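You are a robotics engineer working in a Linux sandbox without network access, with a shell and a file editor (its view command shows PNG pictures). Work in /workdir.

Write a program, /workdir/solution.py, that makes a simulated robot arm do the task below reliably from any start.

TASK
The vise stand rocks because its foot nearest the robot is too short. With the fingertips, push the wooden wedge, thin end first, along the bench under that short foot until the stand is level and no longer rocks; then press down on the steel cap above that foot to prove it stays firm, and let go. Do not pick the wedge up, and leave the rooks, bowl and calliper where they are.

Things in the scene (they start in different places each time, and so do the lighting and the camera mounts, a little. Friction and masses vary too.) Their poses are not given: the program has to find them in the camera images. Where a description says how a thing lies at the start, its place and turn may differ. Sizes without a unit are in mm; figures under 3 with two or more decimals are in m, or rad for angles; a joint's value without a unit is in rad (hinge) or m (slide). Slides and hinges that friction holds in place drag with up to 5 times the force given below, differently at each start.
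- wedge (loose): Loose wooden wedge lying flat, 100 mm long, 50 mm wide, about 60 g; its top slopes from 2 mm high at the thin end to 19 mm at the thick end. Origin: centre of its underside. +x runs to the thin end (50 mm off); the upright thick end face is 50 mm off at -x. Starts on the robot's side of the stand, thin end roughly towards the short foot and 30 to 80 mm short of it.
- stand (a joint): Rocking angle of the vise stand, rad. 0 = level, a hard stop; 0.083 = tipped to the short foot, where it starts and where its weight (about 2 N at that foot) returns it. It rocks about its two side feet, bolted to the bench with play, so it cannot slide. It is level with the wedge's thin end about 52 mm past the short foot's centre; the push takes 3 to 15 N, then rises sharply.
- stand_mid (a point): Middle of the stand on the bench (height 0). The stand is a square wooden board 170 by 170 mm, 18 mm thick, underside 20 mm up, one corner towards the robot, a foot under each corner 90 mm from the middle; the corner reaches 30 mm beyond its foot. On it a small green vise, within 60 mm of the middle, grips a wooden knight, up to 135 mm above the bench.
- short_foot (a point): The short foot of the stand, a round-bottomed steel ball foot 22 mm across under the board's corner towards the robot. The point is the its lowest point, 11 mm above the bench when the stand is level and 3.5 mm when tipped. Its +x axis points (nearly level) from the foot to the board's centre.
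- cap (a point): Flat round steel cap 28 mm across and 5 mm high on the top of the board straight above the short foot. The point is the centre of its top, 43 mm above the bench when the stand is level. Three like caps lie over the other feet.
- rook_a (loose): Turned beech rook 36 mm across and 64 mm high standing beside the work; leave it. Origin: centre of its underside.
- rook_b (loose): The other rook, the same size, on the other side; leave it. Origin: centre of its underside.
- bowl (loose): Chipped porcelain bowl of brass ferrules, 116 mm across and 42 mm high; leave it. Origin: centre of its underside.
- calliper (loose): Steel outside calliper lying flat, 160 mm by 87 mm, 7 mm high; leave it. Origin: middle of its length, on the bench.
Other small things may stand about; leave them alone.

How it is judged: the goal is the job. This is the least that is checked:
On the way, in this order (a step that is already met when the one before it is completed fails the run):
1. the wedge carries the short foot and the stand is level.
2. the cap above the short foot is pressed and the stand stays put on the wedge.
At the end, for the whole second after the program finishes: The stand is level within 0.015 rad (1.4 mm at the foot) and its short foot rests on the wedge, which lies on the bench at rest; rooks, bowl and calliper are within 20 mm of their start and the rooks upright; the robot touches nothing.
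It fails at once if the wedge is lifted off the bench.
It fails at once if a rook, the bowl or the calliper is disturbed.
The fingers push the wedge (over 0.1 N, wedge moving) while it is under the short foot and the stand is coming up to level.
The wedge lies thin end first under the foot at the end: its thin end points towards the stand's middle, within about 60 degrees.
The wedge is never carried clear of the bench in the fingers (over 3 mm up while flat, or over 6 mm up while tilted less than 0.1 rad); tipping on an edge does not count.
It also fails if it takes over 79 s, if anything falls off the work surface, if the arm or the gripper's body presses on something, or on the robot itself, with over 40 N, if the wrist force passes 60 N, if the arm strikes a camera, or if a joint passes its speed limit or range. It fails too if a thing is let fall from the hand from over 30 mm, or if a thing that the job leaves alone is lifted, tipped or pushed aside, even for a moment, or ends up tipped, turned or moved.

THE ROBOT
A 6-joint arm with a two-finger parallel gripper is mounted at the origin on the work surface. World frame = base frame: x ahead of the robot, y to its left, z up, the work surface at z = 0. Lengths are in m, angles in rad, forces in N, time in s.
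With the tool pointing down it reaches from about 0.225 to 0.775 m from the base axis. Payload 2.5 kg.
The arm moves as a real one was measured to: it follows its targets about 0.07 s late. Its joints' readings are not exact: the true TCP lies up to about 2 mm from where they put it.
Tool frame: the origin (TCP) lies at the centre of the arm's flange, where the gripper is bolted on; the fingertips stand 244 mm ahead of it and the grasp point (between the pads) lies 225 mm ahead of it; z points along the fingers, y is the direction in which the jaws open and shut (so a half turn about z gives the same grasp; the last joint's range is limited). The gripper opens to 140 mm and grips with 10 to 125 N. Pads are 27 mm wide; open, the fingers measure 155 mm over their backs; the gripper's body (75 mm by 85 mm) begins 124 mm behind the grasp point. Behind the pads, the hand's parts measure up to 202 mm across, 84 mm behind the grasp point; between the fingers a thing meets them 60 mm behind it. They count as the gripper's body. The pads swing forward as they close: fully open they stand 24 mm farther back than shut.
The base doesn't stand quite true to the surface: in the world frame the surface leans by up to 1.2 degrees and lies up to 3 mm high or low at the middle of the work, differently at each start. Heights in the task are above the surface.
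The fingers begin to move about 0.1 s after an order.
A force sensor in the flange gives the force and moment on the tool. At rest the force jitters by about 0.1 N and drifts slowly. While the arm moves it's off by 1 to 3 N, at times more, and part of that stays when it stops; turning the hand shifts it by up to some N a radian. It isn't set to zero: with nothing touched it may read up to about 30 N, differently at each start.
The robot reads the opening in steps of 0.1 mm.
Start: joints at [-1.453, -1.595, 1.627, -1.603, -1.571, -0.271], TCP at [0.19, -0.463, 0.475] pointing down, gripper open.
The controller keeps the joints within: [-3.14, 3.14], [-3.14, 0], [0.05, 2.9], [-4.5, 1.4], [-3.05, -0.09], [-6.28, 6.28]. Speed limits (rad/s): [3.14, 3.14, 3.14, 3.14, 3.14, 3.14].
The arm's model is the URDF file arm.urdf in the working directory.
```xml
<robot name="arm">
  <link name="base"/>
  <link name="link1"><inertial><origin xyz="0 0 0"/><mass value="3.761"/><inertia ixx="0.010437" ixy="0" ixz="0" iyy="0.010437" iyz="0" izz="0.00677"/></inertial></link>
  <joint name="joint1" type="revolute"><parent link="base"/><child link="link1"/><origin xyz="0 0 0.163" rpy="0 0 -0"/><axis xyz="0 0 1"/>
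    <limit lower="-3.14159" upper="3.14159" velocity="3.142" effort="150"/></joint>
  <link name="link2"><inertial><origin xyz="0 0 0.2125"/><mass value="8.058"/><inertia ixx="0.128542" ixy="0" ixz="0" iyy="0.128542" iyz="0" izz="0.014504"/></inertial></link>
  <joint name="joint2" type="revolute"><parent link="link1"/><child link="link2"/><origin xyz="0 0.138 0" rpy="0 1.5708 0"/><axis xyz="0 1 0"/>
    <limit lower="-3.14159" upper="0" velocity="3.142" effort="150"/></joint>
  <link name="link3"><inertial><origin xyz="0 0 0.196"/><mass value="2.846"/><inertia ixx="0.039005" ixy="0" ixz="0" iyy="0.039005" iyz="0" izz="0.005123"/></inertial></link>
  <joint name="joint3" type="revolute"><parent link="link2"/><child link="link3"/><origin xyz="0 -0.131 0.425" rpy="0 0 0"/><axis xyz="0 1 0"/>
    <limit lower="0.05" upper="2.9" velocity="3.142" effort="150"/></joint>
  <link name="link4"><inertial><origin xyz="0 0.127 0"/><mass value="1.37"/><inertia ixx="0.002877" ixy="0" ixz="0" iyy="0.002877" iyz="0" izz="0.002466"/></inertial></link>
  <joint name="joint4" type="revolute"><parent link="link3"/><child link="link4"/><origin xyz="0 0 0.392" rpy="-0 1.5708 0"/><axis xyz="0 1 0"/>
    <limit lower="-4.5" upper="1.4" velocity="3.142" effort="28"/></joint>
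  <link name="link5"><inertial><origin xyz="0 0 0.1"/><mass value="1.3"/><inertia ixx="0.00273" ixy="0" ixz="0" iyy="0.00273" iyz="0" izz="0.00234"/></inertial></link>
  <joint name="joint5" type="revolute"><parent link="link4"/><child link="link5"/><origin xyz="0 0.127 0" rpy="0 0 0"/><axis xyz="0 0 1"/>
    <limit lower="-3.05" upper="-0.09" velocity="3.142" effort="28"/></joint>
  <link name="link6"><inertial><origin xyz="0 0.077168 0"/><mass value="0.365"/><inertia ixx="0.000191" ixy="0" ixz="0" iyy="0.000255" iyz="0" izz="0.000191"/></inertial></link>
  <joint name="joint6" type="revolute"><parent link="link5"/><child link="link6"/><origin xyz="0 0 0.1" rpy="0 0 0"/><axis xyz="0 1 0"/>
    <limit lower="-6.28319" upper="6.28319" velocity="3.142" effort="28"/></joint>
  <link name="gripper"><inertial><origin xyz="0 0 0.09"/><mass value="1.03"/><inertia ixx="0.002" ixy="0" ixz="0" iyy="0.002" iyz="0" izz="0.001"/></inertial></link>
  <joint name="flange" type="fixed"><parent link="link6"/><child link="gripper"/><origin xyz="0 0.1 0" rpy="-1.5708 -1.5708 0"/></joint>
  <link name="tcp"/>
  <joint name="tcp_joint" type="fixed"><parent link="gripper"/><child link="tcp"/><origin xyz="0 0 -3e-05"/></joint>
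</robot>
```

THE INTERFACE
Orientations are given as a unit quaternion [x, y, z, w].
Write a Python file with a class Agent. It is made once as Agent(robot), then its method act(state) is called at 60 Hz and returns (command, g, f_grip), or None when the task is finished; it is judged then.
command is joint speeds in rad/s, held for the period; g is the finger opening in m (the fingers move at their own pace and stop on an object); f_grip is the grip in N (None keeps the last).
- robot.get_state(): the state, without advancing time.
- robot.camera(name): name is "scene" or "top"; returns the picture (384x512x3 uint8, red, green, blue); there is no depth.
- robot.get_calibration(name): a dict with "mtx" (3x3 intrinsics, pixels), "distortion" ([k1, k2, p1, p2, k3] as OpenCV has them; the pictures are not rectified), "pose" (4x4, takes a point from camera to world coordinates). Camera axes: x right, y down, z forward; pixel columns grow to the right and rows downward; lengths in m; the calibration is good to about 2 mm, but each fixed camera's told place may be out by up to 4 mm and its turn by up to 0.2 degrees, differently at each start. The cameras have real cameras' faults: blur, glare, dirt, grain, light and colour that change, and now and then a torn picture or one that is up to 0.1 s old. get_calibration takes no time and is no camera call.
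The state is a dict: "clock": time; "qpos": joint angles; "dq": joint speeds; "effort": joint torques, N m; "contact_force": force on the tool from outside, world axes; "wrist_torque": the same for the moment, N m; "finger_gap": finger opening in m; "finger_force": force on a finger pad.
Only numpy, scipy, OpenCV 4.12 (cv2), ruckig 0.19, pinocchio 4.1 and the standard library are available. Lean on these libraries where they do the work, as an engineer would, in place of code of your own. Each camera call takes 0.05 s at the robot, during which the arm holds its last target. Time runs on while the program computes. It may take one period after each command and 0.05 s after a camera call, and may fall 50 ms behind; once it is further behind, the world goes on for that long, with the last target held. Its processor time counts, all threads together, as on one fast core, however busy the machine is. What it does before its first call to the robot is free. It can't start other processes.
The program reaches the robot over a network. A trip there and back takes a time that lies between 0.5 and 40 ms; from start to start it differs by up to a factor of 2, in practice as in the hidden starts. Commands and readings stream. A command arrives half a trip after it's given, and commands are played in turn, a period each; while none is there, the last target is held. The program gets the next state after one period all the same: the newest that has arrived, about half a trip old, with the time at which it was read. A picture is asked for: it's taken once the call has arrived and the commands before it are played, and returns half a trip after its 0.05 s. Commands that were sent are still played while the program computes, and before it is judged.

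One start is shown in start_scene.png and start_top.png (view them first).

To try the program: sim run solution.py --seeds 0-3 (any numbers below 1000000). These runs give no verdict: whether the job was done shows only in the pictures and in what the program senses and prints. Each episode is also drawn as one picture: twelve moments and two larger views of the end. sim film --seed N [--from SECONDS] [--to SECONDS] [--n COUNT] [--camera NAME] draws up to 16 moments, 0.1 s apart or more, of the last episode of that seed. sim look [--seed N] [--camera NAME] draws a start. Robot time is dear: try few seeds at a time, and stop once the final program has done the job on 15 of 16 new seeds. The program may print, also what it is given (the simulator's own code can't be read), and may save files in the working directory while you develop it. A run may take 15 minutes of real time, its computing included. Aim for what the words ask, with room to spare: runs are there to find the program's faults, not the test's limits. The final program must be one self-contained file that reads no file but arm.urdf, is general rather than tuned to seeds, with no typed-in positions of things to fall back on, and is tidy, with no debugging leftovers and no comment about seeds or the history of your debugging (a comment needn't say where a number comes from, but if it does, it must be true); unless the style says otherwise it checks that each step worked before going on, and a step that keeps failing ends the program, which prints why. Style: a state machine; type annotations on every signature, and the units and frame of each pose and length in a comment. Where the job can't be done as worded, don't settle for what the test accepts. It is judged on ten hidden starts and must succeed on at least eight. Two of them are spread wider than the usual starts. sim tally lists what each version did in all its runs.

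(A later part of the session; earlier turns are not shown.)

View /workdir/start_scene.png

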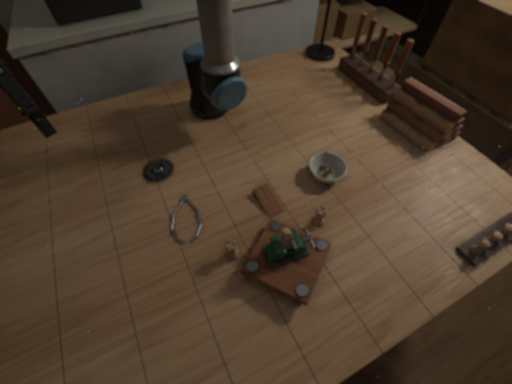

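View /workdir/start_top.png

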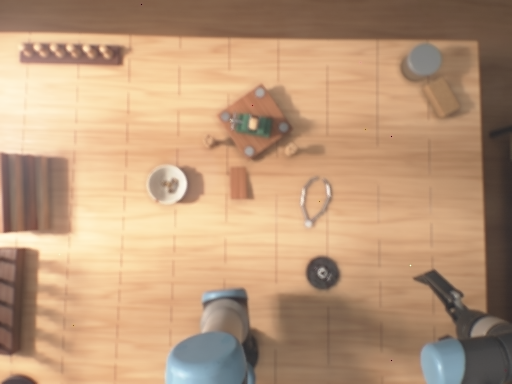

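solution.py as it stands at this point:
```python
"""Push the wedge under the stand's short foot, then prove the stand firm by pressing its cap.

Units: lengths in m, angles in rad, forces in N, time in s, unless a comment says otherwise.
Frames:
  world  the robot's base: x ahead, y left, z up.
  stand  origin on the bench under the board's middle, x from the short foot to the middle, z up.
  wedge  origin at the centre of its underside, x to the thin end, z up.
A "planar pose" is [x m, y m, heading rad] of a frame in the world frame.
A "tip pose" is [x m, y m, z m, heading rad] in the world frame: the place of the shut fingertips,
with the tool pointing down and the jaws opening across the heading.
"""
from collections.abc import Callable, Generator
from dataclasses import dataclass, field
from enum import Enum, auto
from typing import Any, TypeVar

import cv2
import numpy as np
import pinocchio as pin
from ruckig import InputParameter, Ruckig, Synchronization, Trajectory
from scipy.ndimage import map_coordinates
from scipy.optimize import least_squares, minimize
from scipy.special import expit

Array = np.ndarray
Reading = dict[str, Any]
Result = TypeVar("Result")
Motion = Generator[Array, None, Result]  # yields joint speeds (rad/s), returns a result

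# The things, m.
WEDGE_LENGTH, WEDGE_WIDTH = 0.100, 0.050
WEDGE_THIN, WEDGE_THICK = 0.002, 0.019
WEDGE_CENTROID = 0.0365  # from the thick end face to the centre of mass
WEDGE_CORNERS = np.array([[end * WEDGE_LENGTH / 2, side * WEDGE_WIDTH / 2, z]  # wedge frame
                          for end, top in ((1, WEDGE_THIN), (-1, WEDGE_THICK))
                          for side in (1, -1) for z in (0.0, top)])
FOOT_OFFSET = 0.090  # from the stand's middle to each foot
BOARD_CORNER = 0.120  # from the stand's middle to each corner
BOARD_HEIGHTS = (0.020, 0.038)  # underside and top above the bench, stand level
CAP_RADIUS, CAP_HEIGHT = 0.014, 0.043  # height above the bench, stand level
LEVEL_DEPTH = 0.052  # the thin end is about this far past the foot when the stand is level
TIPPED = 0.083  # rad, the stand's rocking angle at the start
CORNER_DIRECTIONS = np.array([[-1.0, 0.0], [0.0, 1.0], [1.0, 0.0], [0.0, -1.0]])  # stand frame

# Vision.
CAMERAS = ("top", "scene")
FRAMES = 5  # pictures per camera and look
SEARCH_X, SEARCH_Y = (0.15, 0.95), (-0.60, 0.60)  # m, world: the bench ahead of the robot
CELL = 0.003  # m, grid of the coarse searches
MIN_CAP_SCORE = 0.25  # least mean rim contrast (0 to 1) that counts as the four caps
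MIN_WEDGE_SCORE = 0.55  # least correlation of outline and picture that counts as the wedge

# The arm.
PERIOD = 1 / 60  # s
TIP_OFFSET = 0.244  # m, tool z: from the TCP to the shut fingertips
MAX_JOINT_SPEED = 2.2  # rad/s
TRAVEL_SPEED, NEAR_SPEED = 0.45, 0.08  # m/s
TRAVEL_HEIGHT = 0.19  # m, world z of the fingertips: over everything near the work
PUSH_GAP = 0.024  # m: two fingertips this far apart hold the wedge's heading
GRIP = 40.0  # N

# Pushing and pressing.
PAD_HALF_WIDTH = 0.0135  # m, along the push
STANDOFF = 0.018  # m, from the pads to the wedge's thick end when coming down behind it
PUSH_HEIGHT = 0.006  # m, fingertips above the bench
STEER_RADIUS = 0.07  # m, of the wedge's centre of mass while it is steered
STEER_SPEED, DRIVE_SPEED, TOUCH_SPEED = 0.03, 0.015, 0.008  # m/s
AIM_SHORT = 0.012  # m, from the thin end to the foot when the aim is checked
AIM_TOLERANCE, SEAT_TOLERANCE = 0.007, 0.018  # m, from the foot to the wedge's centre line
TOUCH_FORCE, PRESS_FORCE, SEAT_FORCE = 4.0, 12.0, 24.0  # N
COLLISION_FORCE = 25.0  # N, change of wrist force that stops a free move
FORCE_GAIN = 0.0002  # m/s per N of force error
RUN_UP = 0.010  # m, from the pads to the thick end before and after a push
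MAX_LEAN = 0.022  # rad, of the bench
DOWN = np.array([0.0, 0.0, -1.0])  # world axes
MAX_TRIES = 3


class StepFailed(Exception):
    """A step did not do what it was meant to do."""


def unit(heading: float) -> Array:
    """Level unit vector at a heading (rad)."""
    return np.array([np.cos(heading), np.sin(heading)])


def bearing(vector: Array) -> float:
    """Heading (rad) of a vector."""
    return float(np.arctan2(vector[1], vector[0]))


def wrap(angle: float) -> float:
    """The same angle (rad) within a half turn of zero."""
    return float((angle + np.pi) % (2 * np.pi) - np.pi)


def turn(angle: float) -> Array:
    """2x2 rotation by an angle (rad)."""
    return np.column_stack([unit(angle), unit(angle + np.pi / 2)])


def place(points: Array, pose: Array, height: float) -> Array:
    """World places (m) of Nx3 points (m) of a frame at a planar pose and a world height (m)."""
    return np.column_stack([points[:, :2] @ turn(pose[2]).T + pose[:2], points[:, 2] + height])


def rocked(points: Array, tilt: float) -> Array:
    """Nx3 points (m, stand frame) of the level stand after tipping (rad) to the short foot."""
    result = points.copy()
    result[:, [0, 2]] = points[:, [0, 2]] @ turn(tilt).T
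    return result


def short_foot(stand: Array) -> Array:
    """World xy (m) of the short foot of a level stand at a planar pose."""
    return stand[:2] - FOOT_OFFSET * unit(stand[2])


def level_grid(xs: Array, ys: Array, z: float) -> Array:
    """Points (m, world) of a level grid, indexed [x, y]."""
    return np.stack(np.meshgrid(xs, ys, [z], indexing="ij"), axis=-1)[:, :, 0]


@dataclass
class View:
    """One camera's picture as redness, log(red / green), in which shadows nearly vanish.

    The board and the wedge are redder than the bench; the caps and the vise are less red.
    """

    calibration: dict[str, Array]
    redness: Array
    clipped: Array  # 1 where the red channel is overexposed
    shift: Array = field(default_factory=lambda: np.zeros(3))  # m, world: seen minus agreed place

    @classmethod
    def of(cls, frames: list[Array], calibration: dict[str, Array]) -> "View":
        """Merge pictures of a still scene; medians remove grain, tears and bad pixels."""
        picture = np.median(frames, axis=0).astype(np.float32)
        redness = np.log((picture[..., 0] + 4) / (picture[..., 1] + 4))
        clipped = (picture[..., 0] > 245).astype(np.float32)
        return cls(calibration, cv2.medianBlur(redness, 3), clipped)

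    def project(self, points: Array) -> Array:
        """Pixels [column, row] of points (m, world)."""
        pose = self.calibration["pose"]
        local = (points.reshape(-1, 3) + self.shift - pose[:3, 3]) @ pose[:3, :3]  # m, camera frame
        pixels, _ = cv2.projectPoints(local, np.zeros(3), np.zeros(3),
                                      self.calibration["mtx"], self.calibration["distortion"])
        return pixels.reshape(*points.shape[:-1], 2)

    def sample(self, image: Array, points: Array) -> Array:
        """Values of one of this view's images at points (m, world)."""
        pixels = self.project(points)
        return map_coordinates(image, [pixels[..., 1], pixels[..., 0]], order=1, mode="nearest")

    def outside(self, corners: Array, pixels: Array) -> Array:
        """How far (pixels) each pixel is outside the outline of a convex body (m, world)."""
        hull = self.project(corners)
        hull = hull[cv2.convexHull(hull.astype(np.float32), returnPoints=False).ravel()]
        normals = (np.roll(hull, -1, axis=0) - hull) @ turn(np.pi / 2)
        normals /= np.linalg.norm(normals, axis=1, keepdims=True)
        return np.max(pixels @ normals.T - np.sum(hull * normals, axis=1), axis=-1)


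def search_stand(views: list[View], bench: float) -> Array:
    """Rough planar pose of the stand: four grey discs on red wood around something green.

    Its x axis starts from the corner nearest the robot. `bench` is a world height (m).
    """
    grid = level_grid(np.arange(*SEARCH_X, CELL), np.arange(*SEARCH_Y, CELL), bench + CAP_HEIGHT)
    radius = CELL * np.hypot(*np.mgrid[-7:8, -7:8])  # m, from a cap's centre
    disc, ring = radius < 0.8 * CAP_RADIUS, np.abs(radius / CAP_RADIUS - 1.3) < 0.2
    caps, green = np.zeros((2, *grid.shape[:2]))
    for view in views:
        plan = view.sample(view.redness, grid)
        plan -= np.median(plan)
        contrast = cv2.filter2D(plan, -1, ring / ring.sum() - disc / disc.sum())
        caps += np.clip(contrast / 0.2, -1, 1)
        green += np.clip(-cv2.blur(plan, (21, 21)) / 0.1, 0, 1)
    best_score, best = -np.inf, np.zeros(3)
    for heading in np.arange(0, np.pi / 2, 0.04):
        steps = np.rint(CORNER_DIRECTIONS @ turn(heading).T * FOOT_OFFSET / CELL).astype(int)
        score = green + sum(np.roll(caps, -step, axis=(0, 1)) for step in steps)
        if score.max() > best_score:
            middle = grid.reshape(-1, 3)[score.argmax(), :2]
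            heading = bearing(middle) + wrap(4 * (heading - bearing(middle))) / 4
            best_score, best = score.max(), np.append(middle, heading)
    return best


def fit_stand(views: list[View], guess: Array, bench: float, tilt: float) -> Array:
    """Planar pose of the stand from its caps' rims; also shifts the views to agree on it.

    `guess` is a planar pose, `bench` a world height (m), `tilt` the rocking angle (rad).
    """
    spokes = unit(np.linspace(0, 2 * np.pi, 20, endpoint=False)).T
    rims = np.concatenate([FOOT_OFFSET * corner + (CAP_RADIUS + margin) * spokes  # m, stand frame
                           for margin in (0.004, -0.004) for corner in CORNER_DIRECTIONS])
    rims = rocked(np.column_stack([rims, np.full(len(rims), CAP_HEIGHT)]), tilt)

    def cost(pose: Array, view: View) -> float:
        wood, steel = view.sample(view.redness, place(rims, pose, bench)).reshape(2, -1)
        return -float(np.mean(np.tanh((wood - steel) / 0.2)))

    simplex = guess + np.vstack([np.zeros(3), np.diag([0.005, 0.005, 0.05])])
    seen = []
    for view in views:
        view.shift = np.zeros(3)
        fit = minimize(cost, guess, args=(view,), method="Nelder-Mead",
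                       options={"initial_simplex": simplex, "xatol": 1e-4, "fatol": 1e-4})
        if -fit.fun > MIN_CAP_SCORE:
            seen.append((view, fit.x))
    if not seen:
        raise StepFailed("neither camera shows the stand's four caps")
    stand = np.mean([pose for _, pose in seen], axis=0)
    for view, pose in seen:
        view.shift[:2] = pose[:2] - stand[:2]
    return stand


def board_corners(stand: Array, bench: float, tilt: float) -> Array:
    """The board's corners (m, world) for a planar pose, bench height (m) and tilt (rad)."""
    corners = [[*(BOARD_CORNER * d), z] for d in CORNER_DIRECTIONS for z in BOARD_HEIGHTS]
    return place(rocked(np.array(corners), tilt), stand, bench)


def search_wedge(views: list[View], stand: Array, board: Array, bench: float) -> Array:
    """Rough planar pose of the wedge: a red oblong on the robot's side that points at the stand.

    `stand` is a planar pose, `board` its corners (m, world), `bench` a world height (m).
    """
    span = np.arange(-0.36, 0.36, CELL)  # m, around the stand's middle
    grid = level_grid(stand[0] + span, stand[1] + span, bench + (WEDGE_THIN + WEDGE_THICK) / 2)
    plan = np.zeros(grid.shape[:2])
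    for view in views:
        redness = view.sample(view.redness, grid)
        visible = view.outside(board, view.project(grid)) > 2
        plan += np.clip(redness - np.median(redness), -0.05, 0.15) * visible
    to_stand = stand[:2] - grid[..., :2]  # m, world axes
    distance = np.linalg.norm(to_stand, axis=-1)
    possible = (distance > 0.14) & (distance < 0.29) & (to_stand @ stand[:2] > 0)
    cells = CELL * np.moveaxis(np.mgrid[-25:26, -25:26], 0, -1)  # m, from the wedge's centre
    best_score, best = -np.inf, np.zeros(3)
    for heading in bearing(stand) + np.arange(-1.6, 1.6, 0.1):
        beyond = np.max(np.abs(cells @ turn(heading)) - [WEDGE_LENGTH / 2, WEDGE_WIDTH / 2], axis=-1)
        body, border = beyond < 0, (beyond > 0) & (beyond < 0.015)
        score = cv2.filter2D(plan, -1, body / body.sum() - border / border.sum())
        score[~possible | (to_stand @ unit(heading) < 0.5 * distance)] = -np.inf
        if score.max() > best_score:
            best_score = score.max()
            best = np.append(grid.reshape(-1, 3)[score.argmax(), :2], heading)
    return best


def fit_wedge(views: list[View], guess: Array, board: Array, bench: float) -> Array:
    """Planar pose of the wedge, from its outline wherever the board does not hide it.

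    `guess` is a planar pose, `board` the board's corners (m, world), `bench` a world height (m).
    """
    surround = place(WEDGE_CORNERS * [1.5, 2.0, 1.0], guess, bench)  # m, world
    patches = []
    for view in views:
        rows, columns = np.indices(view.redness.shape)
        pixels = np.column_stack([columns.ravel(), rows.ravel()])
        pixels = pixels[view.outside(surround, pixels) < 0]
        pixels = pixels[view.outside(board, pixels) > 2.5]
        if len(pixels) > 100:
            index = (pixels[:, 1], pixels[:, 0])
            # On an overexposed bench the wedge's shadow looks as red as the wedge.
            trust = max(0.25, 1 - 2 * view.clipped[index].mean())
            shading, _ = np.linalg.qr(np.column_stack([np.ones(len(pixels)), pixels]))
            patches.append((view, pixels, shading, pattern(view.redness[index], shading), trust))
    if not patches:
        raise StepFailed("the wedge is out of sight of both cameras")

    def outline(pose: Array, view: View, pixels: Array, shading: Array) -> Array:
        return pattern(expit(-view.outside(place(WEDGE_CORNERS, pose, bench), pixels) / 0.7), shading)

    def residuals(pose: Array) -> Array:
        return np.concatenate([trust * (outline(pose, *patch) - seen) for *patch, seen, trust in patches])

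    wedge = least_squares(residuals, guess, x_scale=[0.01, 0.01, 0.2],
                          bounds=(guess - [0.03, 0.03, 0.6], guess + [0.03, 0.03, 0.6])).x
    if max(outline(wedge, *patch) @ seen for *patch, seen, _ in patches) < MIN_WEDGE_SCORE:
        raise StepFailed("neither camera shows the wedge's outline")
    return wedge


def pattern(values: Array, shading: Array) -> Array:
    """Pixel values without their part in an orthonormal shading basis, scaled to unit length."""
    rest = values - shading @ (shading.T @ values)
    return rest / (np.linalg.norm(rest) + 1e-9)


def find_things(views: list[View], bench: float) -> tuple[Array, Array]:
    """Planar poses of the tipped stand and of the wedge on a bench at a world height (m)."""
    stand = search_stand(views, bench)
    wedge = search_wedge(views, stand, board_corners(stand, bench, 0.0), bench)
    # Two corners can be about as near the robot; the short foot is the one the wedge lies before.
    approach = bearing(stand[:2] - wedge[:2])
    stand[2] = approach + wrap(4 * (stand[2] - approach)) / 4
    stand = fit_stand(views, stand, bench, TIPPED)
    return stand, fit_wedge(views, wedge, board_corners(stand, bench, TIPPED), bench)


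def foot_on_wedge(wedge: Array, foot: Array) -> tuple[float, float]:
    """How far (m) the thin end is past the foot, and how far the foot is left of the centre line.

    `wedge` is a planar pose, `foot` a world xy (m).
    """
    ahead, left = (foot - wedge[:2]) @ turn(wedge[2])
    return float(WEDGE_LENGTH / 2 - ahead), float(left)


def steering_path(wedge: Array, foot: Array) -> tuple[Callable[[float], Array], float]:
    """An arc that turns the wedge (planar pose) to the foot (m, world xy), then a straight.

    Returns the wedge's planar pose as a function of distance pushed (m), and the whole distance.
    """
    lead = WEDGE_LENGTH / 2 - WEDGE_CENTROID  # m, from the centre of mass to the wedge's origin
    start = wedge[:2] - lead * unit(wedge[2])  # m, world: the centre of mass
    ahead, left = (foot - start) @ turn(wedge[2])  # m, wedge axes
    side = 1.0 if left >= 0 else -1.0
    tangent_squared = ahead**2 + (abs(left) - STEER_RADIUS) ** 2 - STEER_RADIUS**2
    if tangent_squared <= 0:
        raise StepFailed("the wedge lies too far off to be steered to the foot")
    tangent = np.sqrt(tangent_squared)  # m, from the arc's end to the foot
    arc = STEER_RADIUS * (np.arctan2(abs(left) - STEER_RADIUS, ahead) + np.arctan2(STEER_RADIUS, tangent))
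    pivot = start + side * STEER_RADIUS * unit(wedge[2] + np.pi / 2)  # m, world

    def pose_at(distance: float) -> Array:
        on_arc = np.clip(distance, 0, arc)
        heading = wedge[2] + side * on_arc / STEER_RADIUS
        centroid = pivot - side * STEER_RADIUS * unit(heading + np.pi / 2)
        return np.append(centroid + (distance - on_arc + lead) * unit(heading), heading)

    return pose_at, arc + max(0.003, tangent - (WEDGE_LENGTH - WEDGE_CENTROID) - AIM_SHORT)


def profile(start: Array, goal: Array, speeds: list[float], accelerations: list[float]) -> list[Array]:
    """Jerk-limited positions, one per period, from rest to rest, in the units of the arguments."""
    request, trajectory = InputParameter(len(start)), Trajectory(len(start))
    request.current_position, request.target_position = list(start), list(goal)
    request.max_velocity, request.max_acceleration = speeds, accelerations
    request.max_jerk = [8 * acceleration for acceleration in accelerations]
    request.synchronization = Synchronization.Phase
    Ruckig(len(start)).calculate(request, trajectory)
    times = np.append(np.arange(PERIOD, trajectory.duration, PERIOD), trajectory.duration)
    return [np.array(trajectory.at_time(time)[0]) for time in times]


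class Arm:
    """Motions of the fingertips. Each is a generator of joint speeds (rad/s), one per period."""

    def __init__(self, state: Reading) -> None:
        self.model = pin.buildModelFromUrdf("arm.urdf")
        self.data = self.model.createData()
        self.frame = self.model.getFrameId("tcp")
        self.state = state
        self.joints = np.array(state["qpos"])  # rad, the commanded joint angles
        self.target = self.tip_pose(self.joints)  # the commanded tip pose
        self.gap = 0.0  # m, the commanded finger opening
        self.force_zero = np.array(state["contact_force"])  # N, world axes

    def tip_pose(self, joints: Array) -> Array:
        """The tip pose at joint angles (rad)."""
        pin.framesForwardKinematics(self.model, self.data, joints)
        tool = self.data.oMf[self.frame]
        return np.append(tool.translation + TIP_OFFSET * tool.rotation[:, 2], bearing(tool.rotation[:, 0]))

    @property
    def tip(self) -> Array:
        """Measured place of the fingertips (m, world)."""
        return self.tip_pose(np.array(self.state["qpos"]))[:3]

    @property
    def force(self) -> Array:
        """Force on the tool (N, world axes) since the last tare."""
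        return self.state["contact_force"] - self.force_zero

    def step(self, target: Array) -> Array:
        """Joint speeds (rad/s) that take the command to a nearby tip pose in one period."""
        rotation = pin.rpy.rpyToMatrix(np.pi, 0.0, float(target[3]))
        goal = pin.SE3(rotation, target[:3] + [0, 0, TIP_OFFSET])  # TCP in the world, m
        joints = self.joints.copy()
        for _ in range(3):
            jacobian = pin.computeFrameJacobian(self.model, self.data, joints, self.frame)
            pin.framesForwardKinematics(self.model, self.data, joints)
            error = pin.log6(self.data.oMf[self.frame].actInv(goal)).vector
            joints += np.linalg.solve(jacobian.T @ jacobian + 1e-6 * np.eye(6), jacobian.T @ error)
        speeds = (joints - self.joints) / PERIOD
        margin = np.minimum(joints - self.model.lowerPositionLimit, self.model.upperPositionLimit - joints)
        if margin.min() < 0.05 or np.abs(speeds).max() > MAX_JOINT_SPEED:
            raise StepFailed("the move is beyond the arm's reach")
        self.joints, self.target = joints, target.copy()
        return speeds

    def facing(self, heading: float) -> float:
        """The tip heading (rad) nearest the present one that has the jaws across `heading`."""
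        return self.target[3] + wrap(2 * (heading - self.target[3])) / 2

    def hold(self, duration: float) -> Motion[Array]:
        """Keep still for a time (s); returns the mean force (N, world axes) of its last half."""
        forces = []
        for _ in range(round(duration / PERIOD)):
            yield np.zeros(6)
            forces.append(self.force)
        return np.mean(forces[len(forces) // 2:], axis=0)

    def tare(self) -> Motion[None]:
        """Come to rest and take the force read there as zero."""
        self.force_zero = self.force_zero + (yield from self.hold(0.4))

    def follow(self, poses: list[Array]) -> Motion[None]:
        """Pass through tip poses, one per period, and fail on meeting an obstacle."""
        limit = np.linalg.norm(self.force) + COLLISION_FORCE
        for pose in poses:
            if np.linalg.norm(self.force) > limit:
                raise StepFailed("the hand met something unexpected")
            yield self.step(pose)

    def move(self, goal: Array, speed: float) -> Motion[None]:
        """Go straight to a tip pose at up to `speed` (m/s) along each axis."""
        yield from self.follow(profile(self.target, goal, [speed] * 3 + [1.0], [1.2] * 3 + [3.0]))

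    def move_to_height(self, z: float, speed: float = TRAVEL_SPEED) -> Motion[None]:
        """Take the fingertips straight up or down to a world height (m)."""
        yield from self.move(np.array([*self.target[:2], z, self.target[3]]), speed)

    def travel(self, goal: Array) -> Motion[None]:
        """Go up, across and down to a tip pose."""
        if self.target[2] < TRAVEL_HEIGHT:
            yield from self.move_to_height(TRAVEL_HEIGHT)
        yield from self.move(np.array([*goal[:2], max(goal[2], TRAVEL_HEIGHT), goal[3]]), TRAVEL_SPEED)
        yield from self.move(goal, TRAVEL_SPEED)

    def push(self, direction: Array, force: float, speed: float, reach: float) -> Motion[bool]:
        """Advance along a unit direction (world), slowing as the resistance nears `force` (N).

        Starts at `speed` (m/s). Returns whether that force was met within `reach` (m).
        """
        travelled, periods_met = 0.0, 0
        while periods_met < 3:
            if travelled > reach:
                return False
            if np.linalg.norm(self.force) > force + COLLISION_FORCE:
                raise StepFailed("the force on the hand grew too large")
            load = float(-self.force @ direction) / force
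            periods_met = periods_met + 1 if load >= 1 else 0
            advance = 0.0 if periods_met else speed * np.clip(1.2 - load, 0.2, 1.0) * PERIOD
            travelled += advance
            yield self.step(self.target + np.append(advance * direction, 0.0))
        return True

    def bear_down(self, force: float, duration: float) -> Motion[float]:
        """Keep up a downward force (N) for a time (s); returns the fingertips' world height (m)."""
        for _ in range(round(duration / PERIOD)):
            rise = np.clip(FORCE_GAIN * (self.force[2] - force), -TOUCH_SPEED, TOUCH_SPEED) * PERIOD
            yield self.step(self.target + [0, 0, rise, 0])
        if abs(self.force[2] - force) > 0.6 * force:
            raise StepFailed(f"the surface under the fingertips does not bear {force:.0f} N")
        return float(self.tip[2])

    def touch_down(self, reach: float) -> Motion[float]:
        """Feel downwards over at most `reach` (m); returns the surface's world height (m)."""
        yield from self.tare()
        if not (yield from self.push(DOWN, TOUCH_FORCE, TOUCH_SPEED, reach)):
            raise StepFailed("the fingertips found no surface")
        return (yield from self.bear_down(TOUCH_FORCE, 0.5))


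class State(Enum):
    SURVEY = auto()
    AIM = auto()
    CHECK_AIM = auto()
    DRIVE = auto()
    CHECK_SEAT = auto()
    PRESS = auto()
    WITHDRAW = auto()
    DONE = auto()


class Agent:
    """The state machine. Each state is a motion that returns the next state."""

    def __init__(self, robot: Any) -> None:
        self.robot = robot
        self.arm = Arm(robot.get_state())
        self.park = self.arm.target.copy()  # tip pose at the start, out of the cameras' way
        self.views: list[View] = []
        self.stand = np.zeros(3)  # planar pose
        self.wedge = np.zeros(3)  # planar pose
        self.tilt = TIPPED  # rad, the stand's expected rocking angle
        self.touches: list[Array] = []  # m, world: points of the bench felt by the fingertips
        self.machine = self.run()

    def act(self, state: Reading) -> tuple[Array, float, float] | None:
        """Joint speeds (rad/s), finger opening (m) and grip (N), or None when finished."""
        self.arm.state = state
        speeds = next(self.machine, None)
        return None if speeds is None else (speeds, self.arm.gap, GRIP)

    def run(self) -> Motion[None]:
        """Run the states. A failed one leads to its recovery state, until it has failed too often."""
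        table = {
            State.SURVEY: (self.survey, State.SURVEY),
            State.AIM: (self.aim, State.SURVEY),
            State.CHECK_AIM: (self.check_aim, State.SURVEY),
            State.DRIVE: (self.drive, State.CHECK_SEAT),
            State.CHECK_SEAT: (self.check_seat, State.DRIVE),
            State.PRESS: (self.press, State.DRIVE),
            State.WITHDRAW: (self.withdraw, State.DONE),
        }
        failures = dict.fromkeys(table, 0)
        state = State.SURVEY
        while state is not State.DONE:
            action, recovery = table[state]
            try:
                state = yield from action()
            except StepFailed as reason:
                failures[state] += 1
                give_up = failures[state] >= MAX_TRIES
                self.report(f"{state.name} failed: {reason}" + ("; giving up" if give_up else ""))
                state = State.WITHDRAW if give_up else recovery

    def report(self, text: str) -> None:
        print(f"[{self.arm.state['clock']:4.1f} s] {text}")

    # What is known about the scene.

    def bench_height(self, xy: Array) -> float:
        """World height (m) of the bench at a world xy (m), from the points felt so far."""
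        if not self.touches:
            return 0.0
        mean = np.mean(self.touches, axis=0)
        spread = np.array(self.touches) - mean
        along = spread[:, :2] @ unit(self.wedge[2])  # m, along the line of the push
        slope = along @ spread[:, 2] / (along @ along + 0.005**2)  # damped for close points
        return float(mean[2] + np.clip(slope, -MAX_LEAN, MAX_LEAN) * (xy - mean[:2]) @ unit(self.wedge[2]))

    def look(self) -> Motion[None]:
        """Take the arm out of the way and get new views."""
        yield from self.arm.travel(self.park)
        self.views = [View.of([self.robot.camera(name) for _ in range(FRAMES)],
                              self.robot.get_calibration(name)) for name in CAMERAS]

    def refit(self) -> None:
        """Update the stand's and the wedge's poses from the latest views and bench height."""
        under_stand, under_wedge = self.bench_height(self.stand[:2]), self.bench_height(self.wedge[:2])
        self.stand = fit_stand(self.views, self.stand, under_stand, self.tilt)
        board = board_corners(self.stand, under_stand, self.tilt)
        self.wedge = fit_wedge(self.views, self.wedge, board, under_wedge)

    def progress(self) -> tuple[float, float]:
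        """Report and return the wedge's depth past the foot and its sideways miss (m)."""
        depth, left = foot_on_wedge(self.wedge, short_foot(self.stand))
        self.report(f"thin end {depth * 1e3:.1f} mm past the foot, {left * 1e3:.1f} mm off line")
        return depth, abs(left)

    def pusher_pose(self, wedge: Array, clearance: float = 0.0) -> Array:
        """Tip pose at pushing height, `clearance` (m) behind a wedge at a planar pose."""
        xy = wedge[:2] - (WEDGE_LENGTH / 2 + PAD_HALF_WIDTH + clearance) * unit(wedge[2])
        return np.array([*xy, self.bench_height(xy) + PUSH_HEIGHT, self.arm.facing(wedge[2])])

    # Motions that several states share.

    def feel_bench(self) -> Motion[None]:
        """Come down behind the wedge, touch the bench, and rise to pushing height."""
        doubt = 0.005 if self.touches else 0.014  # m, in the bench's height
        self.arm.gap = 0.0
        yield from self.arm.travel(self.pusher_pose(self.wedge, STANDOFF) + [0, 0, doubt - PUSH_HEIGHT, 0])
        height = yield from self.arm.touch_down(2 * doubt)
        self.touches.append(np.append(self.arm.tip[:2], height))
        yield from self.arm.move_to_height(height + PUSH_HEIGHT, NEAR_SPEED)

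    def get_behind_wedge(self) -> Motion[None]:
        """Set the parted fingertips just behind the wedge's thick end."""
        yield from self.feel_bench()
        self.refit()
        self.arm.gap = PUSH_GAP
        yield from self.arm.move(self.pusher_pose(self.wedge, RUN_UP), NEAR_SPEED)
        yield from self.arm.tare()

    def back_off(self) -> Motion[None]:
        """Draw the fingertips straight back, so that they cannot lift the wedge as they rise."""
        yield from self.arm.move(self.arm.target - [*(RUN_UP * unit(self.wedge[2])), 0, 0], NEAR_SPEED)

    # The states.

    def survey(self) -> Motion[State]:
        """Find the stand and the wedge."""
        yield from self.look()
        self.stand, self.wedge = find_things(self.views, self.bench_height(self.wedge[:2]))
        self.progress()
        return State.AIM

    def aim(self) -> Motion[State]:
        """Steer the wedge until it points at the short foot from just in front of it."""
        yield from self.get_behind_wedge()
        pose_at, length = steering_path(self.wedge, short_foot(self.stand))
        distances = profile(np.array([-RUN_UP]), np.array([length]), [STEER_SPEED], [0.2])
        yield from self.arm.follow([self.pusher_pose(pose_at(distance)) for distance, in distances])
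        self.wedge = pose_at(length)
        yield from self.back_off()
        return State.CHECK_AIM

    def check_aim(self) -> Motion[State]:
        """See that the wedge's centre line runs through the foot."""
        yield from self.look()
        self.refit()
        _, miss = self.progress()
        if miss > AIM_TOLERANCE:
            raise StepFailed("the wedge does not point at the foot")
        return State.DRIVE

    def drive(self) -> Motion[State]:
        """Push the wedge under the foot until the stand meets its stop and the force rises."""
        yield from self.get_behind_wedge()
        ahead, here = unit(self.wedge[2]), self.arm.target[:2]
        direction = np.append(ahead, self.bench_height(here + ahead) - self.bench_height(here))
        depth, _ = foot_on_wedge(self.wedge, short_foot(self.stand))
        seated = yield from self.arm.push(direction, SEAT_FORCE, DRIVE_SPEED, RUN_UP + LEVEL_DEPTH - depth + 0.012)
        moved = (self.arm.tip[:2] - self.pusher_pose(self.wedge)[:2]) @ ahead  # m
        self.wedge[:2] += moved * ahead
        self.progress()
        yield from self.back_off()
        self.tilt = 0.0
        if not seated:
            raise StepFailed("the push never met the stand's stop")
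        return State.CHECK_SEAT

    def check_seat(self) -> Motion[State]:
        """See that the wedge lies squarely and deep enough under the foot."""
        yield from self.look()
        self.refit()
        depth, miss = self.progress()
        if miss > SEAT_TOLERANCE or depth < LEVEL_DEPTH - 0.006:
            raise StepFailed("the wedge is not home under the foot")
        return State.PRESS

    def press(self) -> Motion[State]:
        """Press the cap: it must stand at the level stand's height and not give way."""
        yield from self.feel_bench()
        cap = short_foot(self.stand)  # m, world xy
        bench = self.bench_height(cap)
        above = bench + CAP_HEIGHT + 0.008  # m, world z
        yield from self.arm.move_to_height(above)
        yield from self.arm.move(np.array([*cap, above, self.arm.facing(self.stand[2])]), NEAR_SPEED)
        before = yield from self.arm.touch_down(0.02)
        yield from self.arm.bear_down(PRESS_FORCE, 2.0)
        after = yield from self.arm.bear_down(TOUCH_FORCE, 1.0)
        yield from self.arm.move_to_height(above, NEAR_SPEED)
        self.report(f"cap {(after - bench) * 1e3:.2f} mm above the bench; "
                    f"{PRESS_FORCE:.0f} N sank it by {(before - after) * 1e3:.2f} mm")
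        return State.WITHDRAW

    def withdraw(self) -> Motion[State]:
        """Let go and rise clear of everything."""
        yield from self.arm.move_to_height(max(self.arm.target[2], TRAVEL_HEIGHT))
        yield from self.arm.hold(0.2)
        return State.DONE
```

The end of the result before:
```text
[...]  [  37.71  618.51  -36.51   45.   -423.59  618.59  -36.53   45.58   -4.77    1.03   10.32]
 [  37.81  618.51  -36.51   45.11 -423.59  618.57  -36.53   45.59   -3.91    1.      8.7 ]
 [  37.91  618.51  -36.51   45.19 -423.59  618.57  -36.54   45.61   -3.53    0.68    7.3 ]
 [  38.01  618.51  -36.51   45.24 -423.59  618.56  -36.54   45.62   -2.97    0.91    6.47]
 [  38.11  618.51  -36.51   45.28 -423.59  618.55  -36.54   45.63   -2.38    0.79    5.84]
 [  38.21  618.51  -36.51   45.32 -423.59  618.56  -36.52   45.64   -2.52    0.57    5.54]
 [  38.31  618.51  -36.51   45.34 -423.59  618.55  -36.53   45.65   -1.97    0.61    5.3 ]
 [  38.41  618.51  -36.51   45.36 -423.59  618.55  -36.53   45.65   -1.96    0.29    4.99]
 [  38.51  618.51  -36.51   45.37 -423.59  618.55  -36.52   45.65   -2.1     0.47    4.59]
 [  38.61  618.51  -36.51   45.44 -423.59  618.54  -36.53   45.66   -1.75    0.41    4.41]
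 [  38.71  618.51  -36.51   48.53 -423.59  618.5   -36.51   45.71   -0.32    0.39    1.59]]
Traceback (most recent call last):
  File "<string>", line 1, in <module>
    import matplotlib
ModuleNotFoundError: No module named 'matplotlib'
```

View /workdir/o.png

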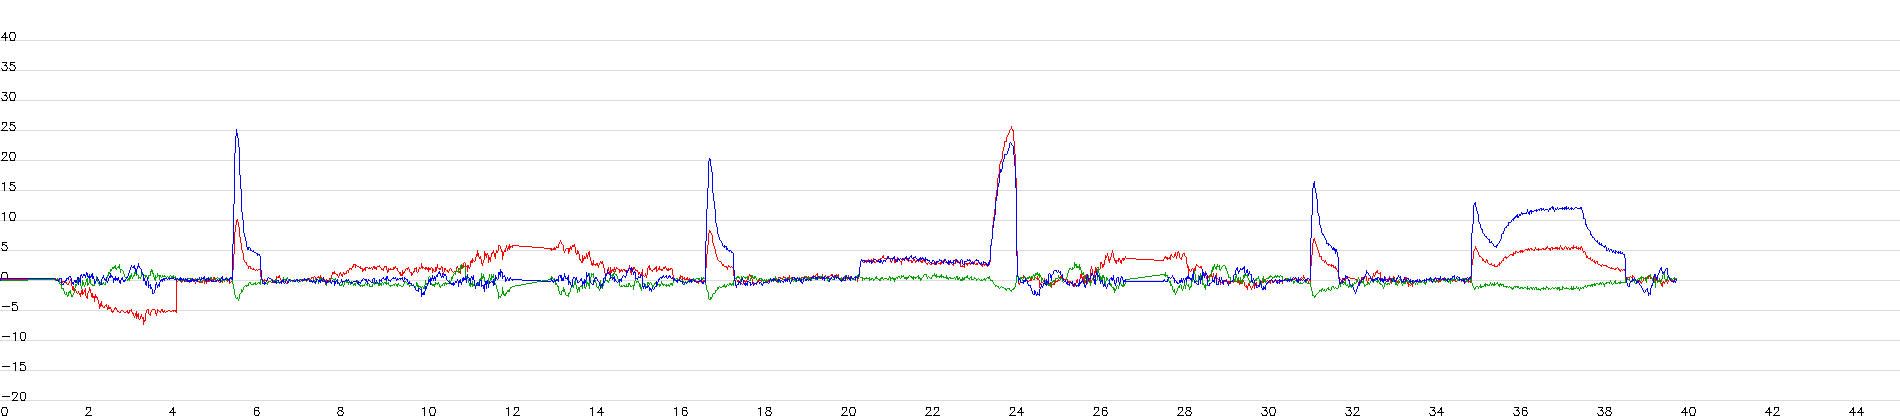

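```bash
cd /workdir; python - <<'E'
s=open('solution.py').read()
def rep(a,b):
    global s
    assert s.count(a)==1,a
    s=s.replace(a,b)
def between(a,b,new):
    global s
    i=s.index(a); j=s.index(b,i) if b else len(s)
    s=s[:i]+new+s[j:]
between('# Pushing and pressing.','class StepFailed','''# Pushing and pressing.
DOWN = np.array([0.0, 0.0, -1.0])  # world axes
MAX_LEAN = 0.022  # rad, of the bench
PAD_HALF_WIDTH = 0.0135  # m, along the push
STANDOFF = 0.022  # m, from the pads to the wedge's thick end when coming down behind it
RUN_UP = 0.012  # m, from the pads to the thick end before and after a push
PUSH_HEIGHT = 0.006  # m, fingertips above the bench
STEER_RADIUS = 0.07  # m, of the path of the wedge's centre of mass while it is steered
STEER_SPEED, DRIVE_SPEED, SEAT_SPEED, TOUCH_SPEED = 0.03, 0.02, 0.01, 0.004  # m/s
AIM_SHORT = 0.012  # m, from the thin end to the foot when the aim is checked
AIM_TOLERANCE = 0.008  # m, from the foot to the wedge's centre line
DEPTH_DOUBT = 0.015  # m along the push: the stop is expected this near to LEVEL_DEPTH
LEVEL_TOLERANCE = 0.0008  # m that the cap may stand below CAP_HEIGHT
SINK_TOLERANCE = 0.0006  # m that the fingertips may sink while pressing the cap
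TOUCH_FORCE, PRESS_FORCE = 4.0, 15.0  # N
JAM_FORCE = 22.0  # N, more than a sliding wedge takes
SEAT_RISE = 10.0  # N over the sliding force: the stand has met its stop
DRAG_FORCE = 4.0  # N across a push, beyond which the hand gives way
COLLISION_FORCE = 25.0  # N over the expected force that stops a move
FORCE_GAIN = 0.0003  # m/s per N of force error

MAX_TRIES = 3  # failures of one state that end the program
LAST_START = 62.0  # s, after which a state might not finish in the time allowed


''')
rep('''        Starts at `speed` (m/s). Returns whether that force was met within `reach` (m).
''','''        Starts at `speed` (m/s) and gives way to forces across the push.
        Returns whether `force` was met within `reach` (m).
''')
rep('''            load = float(-self.force @ direction) / force
''','''            resistance = float(-self.force @ direction)
            load, across = resistance / force, self.force + resistance * direction
            give = FORCE_GAIN * (across - np.clip(across, -DRAG_FORCE, DRAG_FORCE)) * PERIOD  # m, world
''')
rep("np.append(advance * direction, 0.0)","np.append(advance * direction + give, 0.0)")
rep('''    CHECK_SEAT = auto()
    PRESS = auto()
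''','''    PRESS = auto()
    LOOK_AGAIN = auto()
''')
rep("        self.tilt = TIPPED  # rad, the stand's expected rocking angle\n","")
between("            State.DRIVE: (self","        }\n",'''            State.DRIVE: (self.drive, State.LOOK_AGAIN),
            State.PRESS: (self.press, State.LOOK_AGAIN),
            State.LOOK_AGAIN: (self.look_again, State.LOOK_AGAIN),
            State.WITHDRAW: (self.withdraw, State.DONE),
''')
rep('''            action, recovery = table[state]
''','''            if state is not State.WITHDRAW and self.arm.state["clock"] > LAST_START:
                self.report(f"no time left for {state.name}; giving up")
                state = State.WITHDRAW
            action, recovery = table[state]
''')
rep('''    def report(self, text: str) -> None:
''','''    def report(self, text: str) -> None:
        """Print a line with the time."""
''')
between("    def look(self)","    def refit",'')
rep('''        self.stand = fit_stand(self.views, self.stand, under_stand, self.tilt)
        board = board_corners(self.stand, under_stand, self.tilt)
''','''        depth, _ = foot_on_wedge(self.wedge, short_foot(self.stand))
        tilt = float(np.clip((LEVEL_DEPTH - depth) * WEDGE_SLOPE / FOOT_OFFSET, 0, TIPPED))  # rad
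        self.stand = fit_stand(self.views, self.stand, under_stand, tilt)
        board = board_corners(self.stand, under_stand, tilt)
''')
rep("WEDGE_CENTROID =","WEDGE_SLOPE = (WEDGE_THICK - WEDGE_THIN) / WEDGE_LENGTH  # m per m\nWEDGE_CENTROID =")
rep("(distance > 0.14)","(distance > 0.12)")
between("    # Motions that several",None,'''    # Motions that several states share.

    def back_off(self) -> Motion[None]:
        """Draw the fingertips back if they are behind the wedge, so that rising cannot lift it."""
        tip = self.arm.target
        if tip[2] < self.bench_height(tip[:2]) + WEDGE_THICK:
            yield from self.arm.move(tip - [*(RUN_UP * unit(self.wedge[2])), 0, 0], NEAR_SPEED)

    def go_park(self) -> Motion[None]:
        """Take the arm away from the work."""
        yield from self.back_off()
        yield from self.arm.travel(self.park)
        yield from self.arm.hold(0.1)

    def look(self) -> Motion[None]:
        """Get new views, with the arm out of the way."""
        yield from self.go_park()
        self.views = [View.of([self.robot.camera(name) for _ in range(FRAMES)],
                              self.robot.get_calibration(name)) for name in CAMERAS]

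    def feel_bench(self, reach: float) -> Motion[None]:
        """Touch the bench within `reach` (m) below the fingertips, then rise to pushing height."""
        self.arm.gap = 0.0
        height = yield from self.arm.touch_down(reach)  # m, world z
        self.touches.append(np.append(self.arm.tip[:2], height))
        yield from self.arm.move_to_height(height + PUSH_HEIGHT, NEAR_SPEED)

    def get_behind_wedge(self) -> Motion[None]:
        """Set the parted fingertips just behind the wedge's thick end."""
        doubt = 0.005 if self.touches else 0.014  # m, in the bench's height
        self.arm.gap = 0.0
        yield from self.arm.travel(self.pusher_pose(self.wedge, STANDOFF) + [0, 0, doubt - PUSH_HEIGHT, 0])
        yield from self.feel_bench(2 * doubt)
        self.refit()
        self.arm.gap = PUSH_GAP
        yield from self.arm.move(self.pusher_pose(self.wedge, RUN_UP), NEAR_SPEED)
        yield from self.arm.tare()

    # The states.

    def survey(self) -> Motion[State]:
        """Find the stand and the wedge."""
        yield from self.look()
        self.stand, self.wedge = find_things(self.views, self.bench_height(self.wedge[:2]))
        self.progress("found")
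        return State.AIM

    def aim(self) -> Motion[State]:
        """Steer the wedge until it points at the short foot from just in front of it."""
        yield from self.get_behind_wedge()
        pose_at, length = steering_path(self.wedge, short_foot(self.stand))
        distances = profile(np.array([-RUN_UP]), np.array([length]), [STEER_SPEED], [0.2])
        yield from self.arm.follow([self.pusher_pose(pose_at(distance)) for distance, in distances])
        self.wedge = pose_at(length)
        return State.CHECK_AIM

    def check_aim(self) -> Motion[State]:
        """See that the wedge's centre line runs through the foot."""
        yield from self.look()
        self.refit()
        _, miss = self.progress("aimed")
        if miss > AIM_TOLERANCE:
            raise StepFailed("the wedge does not point at the foot")
        return State.DRIVE

    def drive(self) -> Motion[State]:
        """Push the wedge under the foot until the stand meets its stop and the force rises."""
        yield from self.get_behind_wedge()
        ahead, here = unit(self.wedge[2]), self.arm.target[:2]  # world xy
        direction = np.append(ahead, self.bench_height(here + ahead) - self.bench_height(here))
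        depth, _ = foot_on_wedge(self.wedge, short_foot(self.stand))
        free_run = RUN_UP + LEVEL_DEPTH - DEPTH_DOUBT - depth  # m before the stop can come
        jammed = yield from self.arm.push(direction, JAM_FORCE, DRIVE_SPEED, free_run)
        sliding = max(TOUCH_FORCE, -self.arm.force @ direction)  # N
        stopped = jammed or (yield from self.arm.push(direction, sliding + SEAT_RISE, SEAT_SPEED,
                                                      2 * DEPTH_DOUBT))
        self.wedge[:2] += ahead * ((self.arm.tip[:2] - self.pusher_pose(self.wedge)[:2]) @ ahead)
        self.progress(f"driven with {-self.arm.force @ direction:.0f} N")
        if jammed:
            raise StepFailed("the wedge jammed before the stand was level")
        if not stopped:
            raise StepFailed("the push never met the stand's stop")
        return State.PRESS

    def press(self) -> Motion[State]:
        """Press the cap: it must stand at the level stand's height and not give way."""
        yield from self.back_off()
        yield from self.feel_bench(2 * PUSH_HEIGHT)
        cap = short_foot(self.stand)  # m, world xy
        bench = self.bench_height(cap)  # m, world z, as are the heights below
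        above = bench + CAP_HEIGHT + 0.007
        yield from self.arm.move_to_height(above)
        yield from self.arm.move(np.array([*cap, above, self.arm.facing(self.stand[2])]), NEAR_SPEED)
        before = yield from self.arm.touch_down(0.017)
        pressed = yield from self.arm.bear_down(PRESS_FORCE, 2.2)
        after = yield from self.arm.bear_down(TOUCH_FORCE, 0.8)
        yield from self.arm.move_to_height(above, NEAR_SPEED)
        self.report(f"pressed with {PRESS_FORCE:.0f} N: the cap gave {(before - pressed) * 1e3:.2f} mm "
                    f"and stands {(after - bench) * 1e3:.2f} mm above the bench")
        if before - pressed > SINK_TOLERANCE:
            raise StepFailed("the stand gave way under the press")
        if after - bench < CAP_HEIGHT - LEVEL_TOLERANCE:
            raise StepFailed("the stand is not level")
        self.report("the stand is level and firm")
        return State.WITHDRAW

    def look_again(self) -> Motion[State]:
        """See where the wedge has got to, and whether it can be driven again."""
        yield from self.look()
        self.refit()
        _, miss = self.progress("seen")
        if miss > WEDGE_WIDTH / 2:
            raise StepFailed("the wedge has gone beside the foot")
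        return State.DRIVE

    def withdraw(self) -> Motion[State]:
        """Let go and move clear of everything."""
        yield from self.go_park()
        return State.DONE
''')
rep("def progress(self)","def progress(self, stage: str)")
rep('f"thin end {depth','f"{stage}: thin end {depth')
open('solution.py','w').write(s)
E
cat >> devtail.py <<'E'
    def withdraw(s):
        yield from s.look(); s.refit(); s.progress('FINAL'); return State.DONE
E
cat solution.py devtail.py > dev.py; sim run dev.py --seeds 1,9,13,18
```

```text
seed 1: stopped at 11.50 s: the program stopped with an error, or used up its computing time (11.5 s, 1.2 s of it while the program computed)
  peaks (forces smoothed over 0.04 s; joint_speed as a share of its limit): {'wrist_N': 5.9, 'joint_speed': 0.68}
  printed:
    Traceback (most recent call last):
      File "/workdir/dev.py", line 713, in act
        o=super().act(st)
      File "/workdir/dev.py", line 513, in act
        speeds = next(self.machine, None)
      File "/workdir/dev.py", line 535, in run
        state = yield from action()
                ^^^^^^^^^^^^^^^^^^^
      File "/workdir/dev.py", line 720, in withdraw
        yield from s.look(); s.refit(); s.progress('FINAL'); return State.DONE
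                             ~~~~~~~^^
      File "/workdir/dev.py", line 709, in refit
        s.fits.append((len(s.looks)-1,st,w,s.bench_height(st[:2]),s.bench_height(w[:2]),s.tilt))
                                                                                        ^^^^^^
    AttributeError: 'Agent' object has no attribute 'tilt'
    [ 0.1 s] found: thin end -59.9 mm past the foot, -17.5 mm off line
    [ 2.3 s] AIM failed: the move is beyond the arm's reach
    [ 3.7 s] found: thin end -59.9 mm past the foot, -17.6 mm off line
    [ 5.9 s] AIM failed: the move is beyond the arm's reach
    [ 7.3 s] found: thin end -59.9 mm past the foot, -17.4 mm off line
    [ 9.4 s] AIM failed: the move is beyond the arm's reach; giving up
seed 9: stopped at 8.15 s: the program stopped with an error, or used up its computing time (8.15 s, 0.45 s of it while the program computed)
  peaks (forces smoothed over 0.04 s; joint_speed as a share of its limit): {'wrist_N': 12.23, 'joint_speed': 0.42}
  printed:
    Traceback (most recent call last):
      File "/workdir/dev.py", line 713, in act
        o=super().act(st)
      File "/workdir/dev.py", line 513, in act
        speeds = next(self.machine, None)
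      File "/workdir/dev.py", line 535, in run
        state = yield from action()
                ^^^^^^^^^^^^^^^^^^^
      File "/workdir/dev.py", line 627, in aim
        yield from self.get_behind_wedge()
      File "/workdir/dev.py", line 611, in get_behind_wedge
        self.refit()
        ~~~~~~~~~~^^
      File "/workdir/dev.py", line 709, in refit
        s.fits.append((len(s.looks)-1,st,w,s.bench_height(st[:2]),s.bench_height(w[:2]),s.tilt))
                                                                                        ^^^^^^
    AttributeError: 'Agent' object has no attribute 'tilt'
    [ 0.1 s] found: thin end -41.7 mm past the foot, 8.2 mm off line
seed 13: stopped at 8.65 s: the program stopped with an error, or used up its computing time (8.65 s, 0.51 s of it while the program computed)
  peaks (forces smoothed over 0.04 s; joint_speed as a share of its limit): {'wrist_N': 10.81, 'joint_speed': 0.35}
  printed:
    Traceback (most recent call last):
      File "/workdir/dev.py", line 713, in act
        o=super().act(st)
      File "/workdir/dev.py", line 513, in act
        speeds = next(self.machine, None)
      File "/workdir/dev.py", line 535, in run
        state = yield from action()
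                ^^^^^^^^^^^^^^^^^^^
      File "/workdir/dev.py", line 627, in aim
        yield from self.get_behind_wedge()
      File "/workdir/dev.py", line 611, in get_behind_wedge
        self.refit()
        ~~~~~~~~~~^^
      File "/workdir/dev.py", line 709, in refit
        s.fits.append((len(s.looks)-1,st,w,s.bench_height(st[:2]),s.bench_height(w[:2]),s.tilt))
                                                                                        ^^^^^^
    AttributeError: 'Agent' object has no attribute 'tilt'
    [ 0.1 s] found: thin end -34.8 mm past the foot, -22.2 mm off line
seed 18: stopped at 8.45 s: the program stopped with an error, or used up its computing time (8.45 s, 0.38 s of it while the program computed)
  peaks (forces smoothed over 0.04 s; joint_speed as a share of its limit): {'wrist_N': 10.43, 'joint_speed': 0.47}
  printed:
    Traceback (most recent call last):
      File "/workdir/dev.py", line 713, in act
        o=super().act(st)
      File "/workdir/dev.py", line 513, in act
        speeds = next(self.machine, None)
      File "/workdir/dev.py", line 535, in run
        state = yield from action()
                ^^^^^^^^^^^^^^^^^^^
      File "/workdir/dev.py", line 627, in aim
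        yield from self.get_behind_wedge()
      File "/workdir/dev.py", line 611, in get_behind_wedge
        self.refit()
        ~~~~~~~~~~^^
      File "/workdir/dev.py", line 709, in refit
        s.fits.append((len(s.looks)-1,st,w,s.bench_height(st[:2]),s.bench_height(w[:2]),s.tilt))
                                                                                        ^^^^^^
    AttributeError: 'Agent' object has no attribute 'tilt'
    [ 0.1 s] found: thin end -52.5 mm past the foot, -5.3 mm off line
seed 1 drawn, picture: /workdir/pics/film_25_1.png
seed 9 drawn, picture: /workdir/pics/film_25_9.png
seed 13 drawn, picture: /workdir/pics/film_25_13.png
seed 18 drawn, picture: /workdir/pics/film_25_18.png
4 run
```

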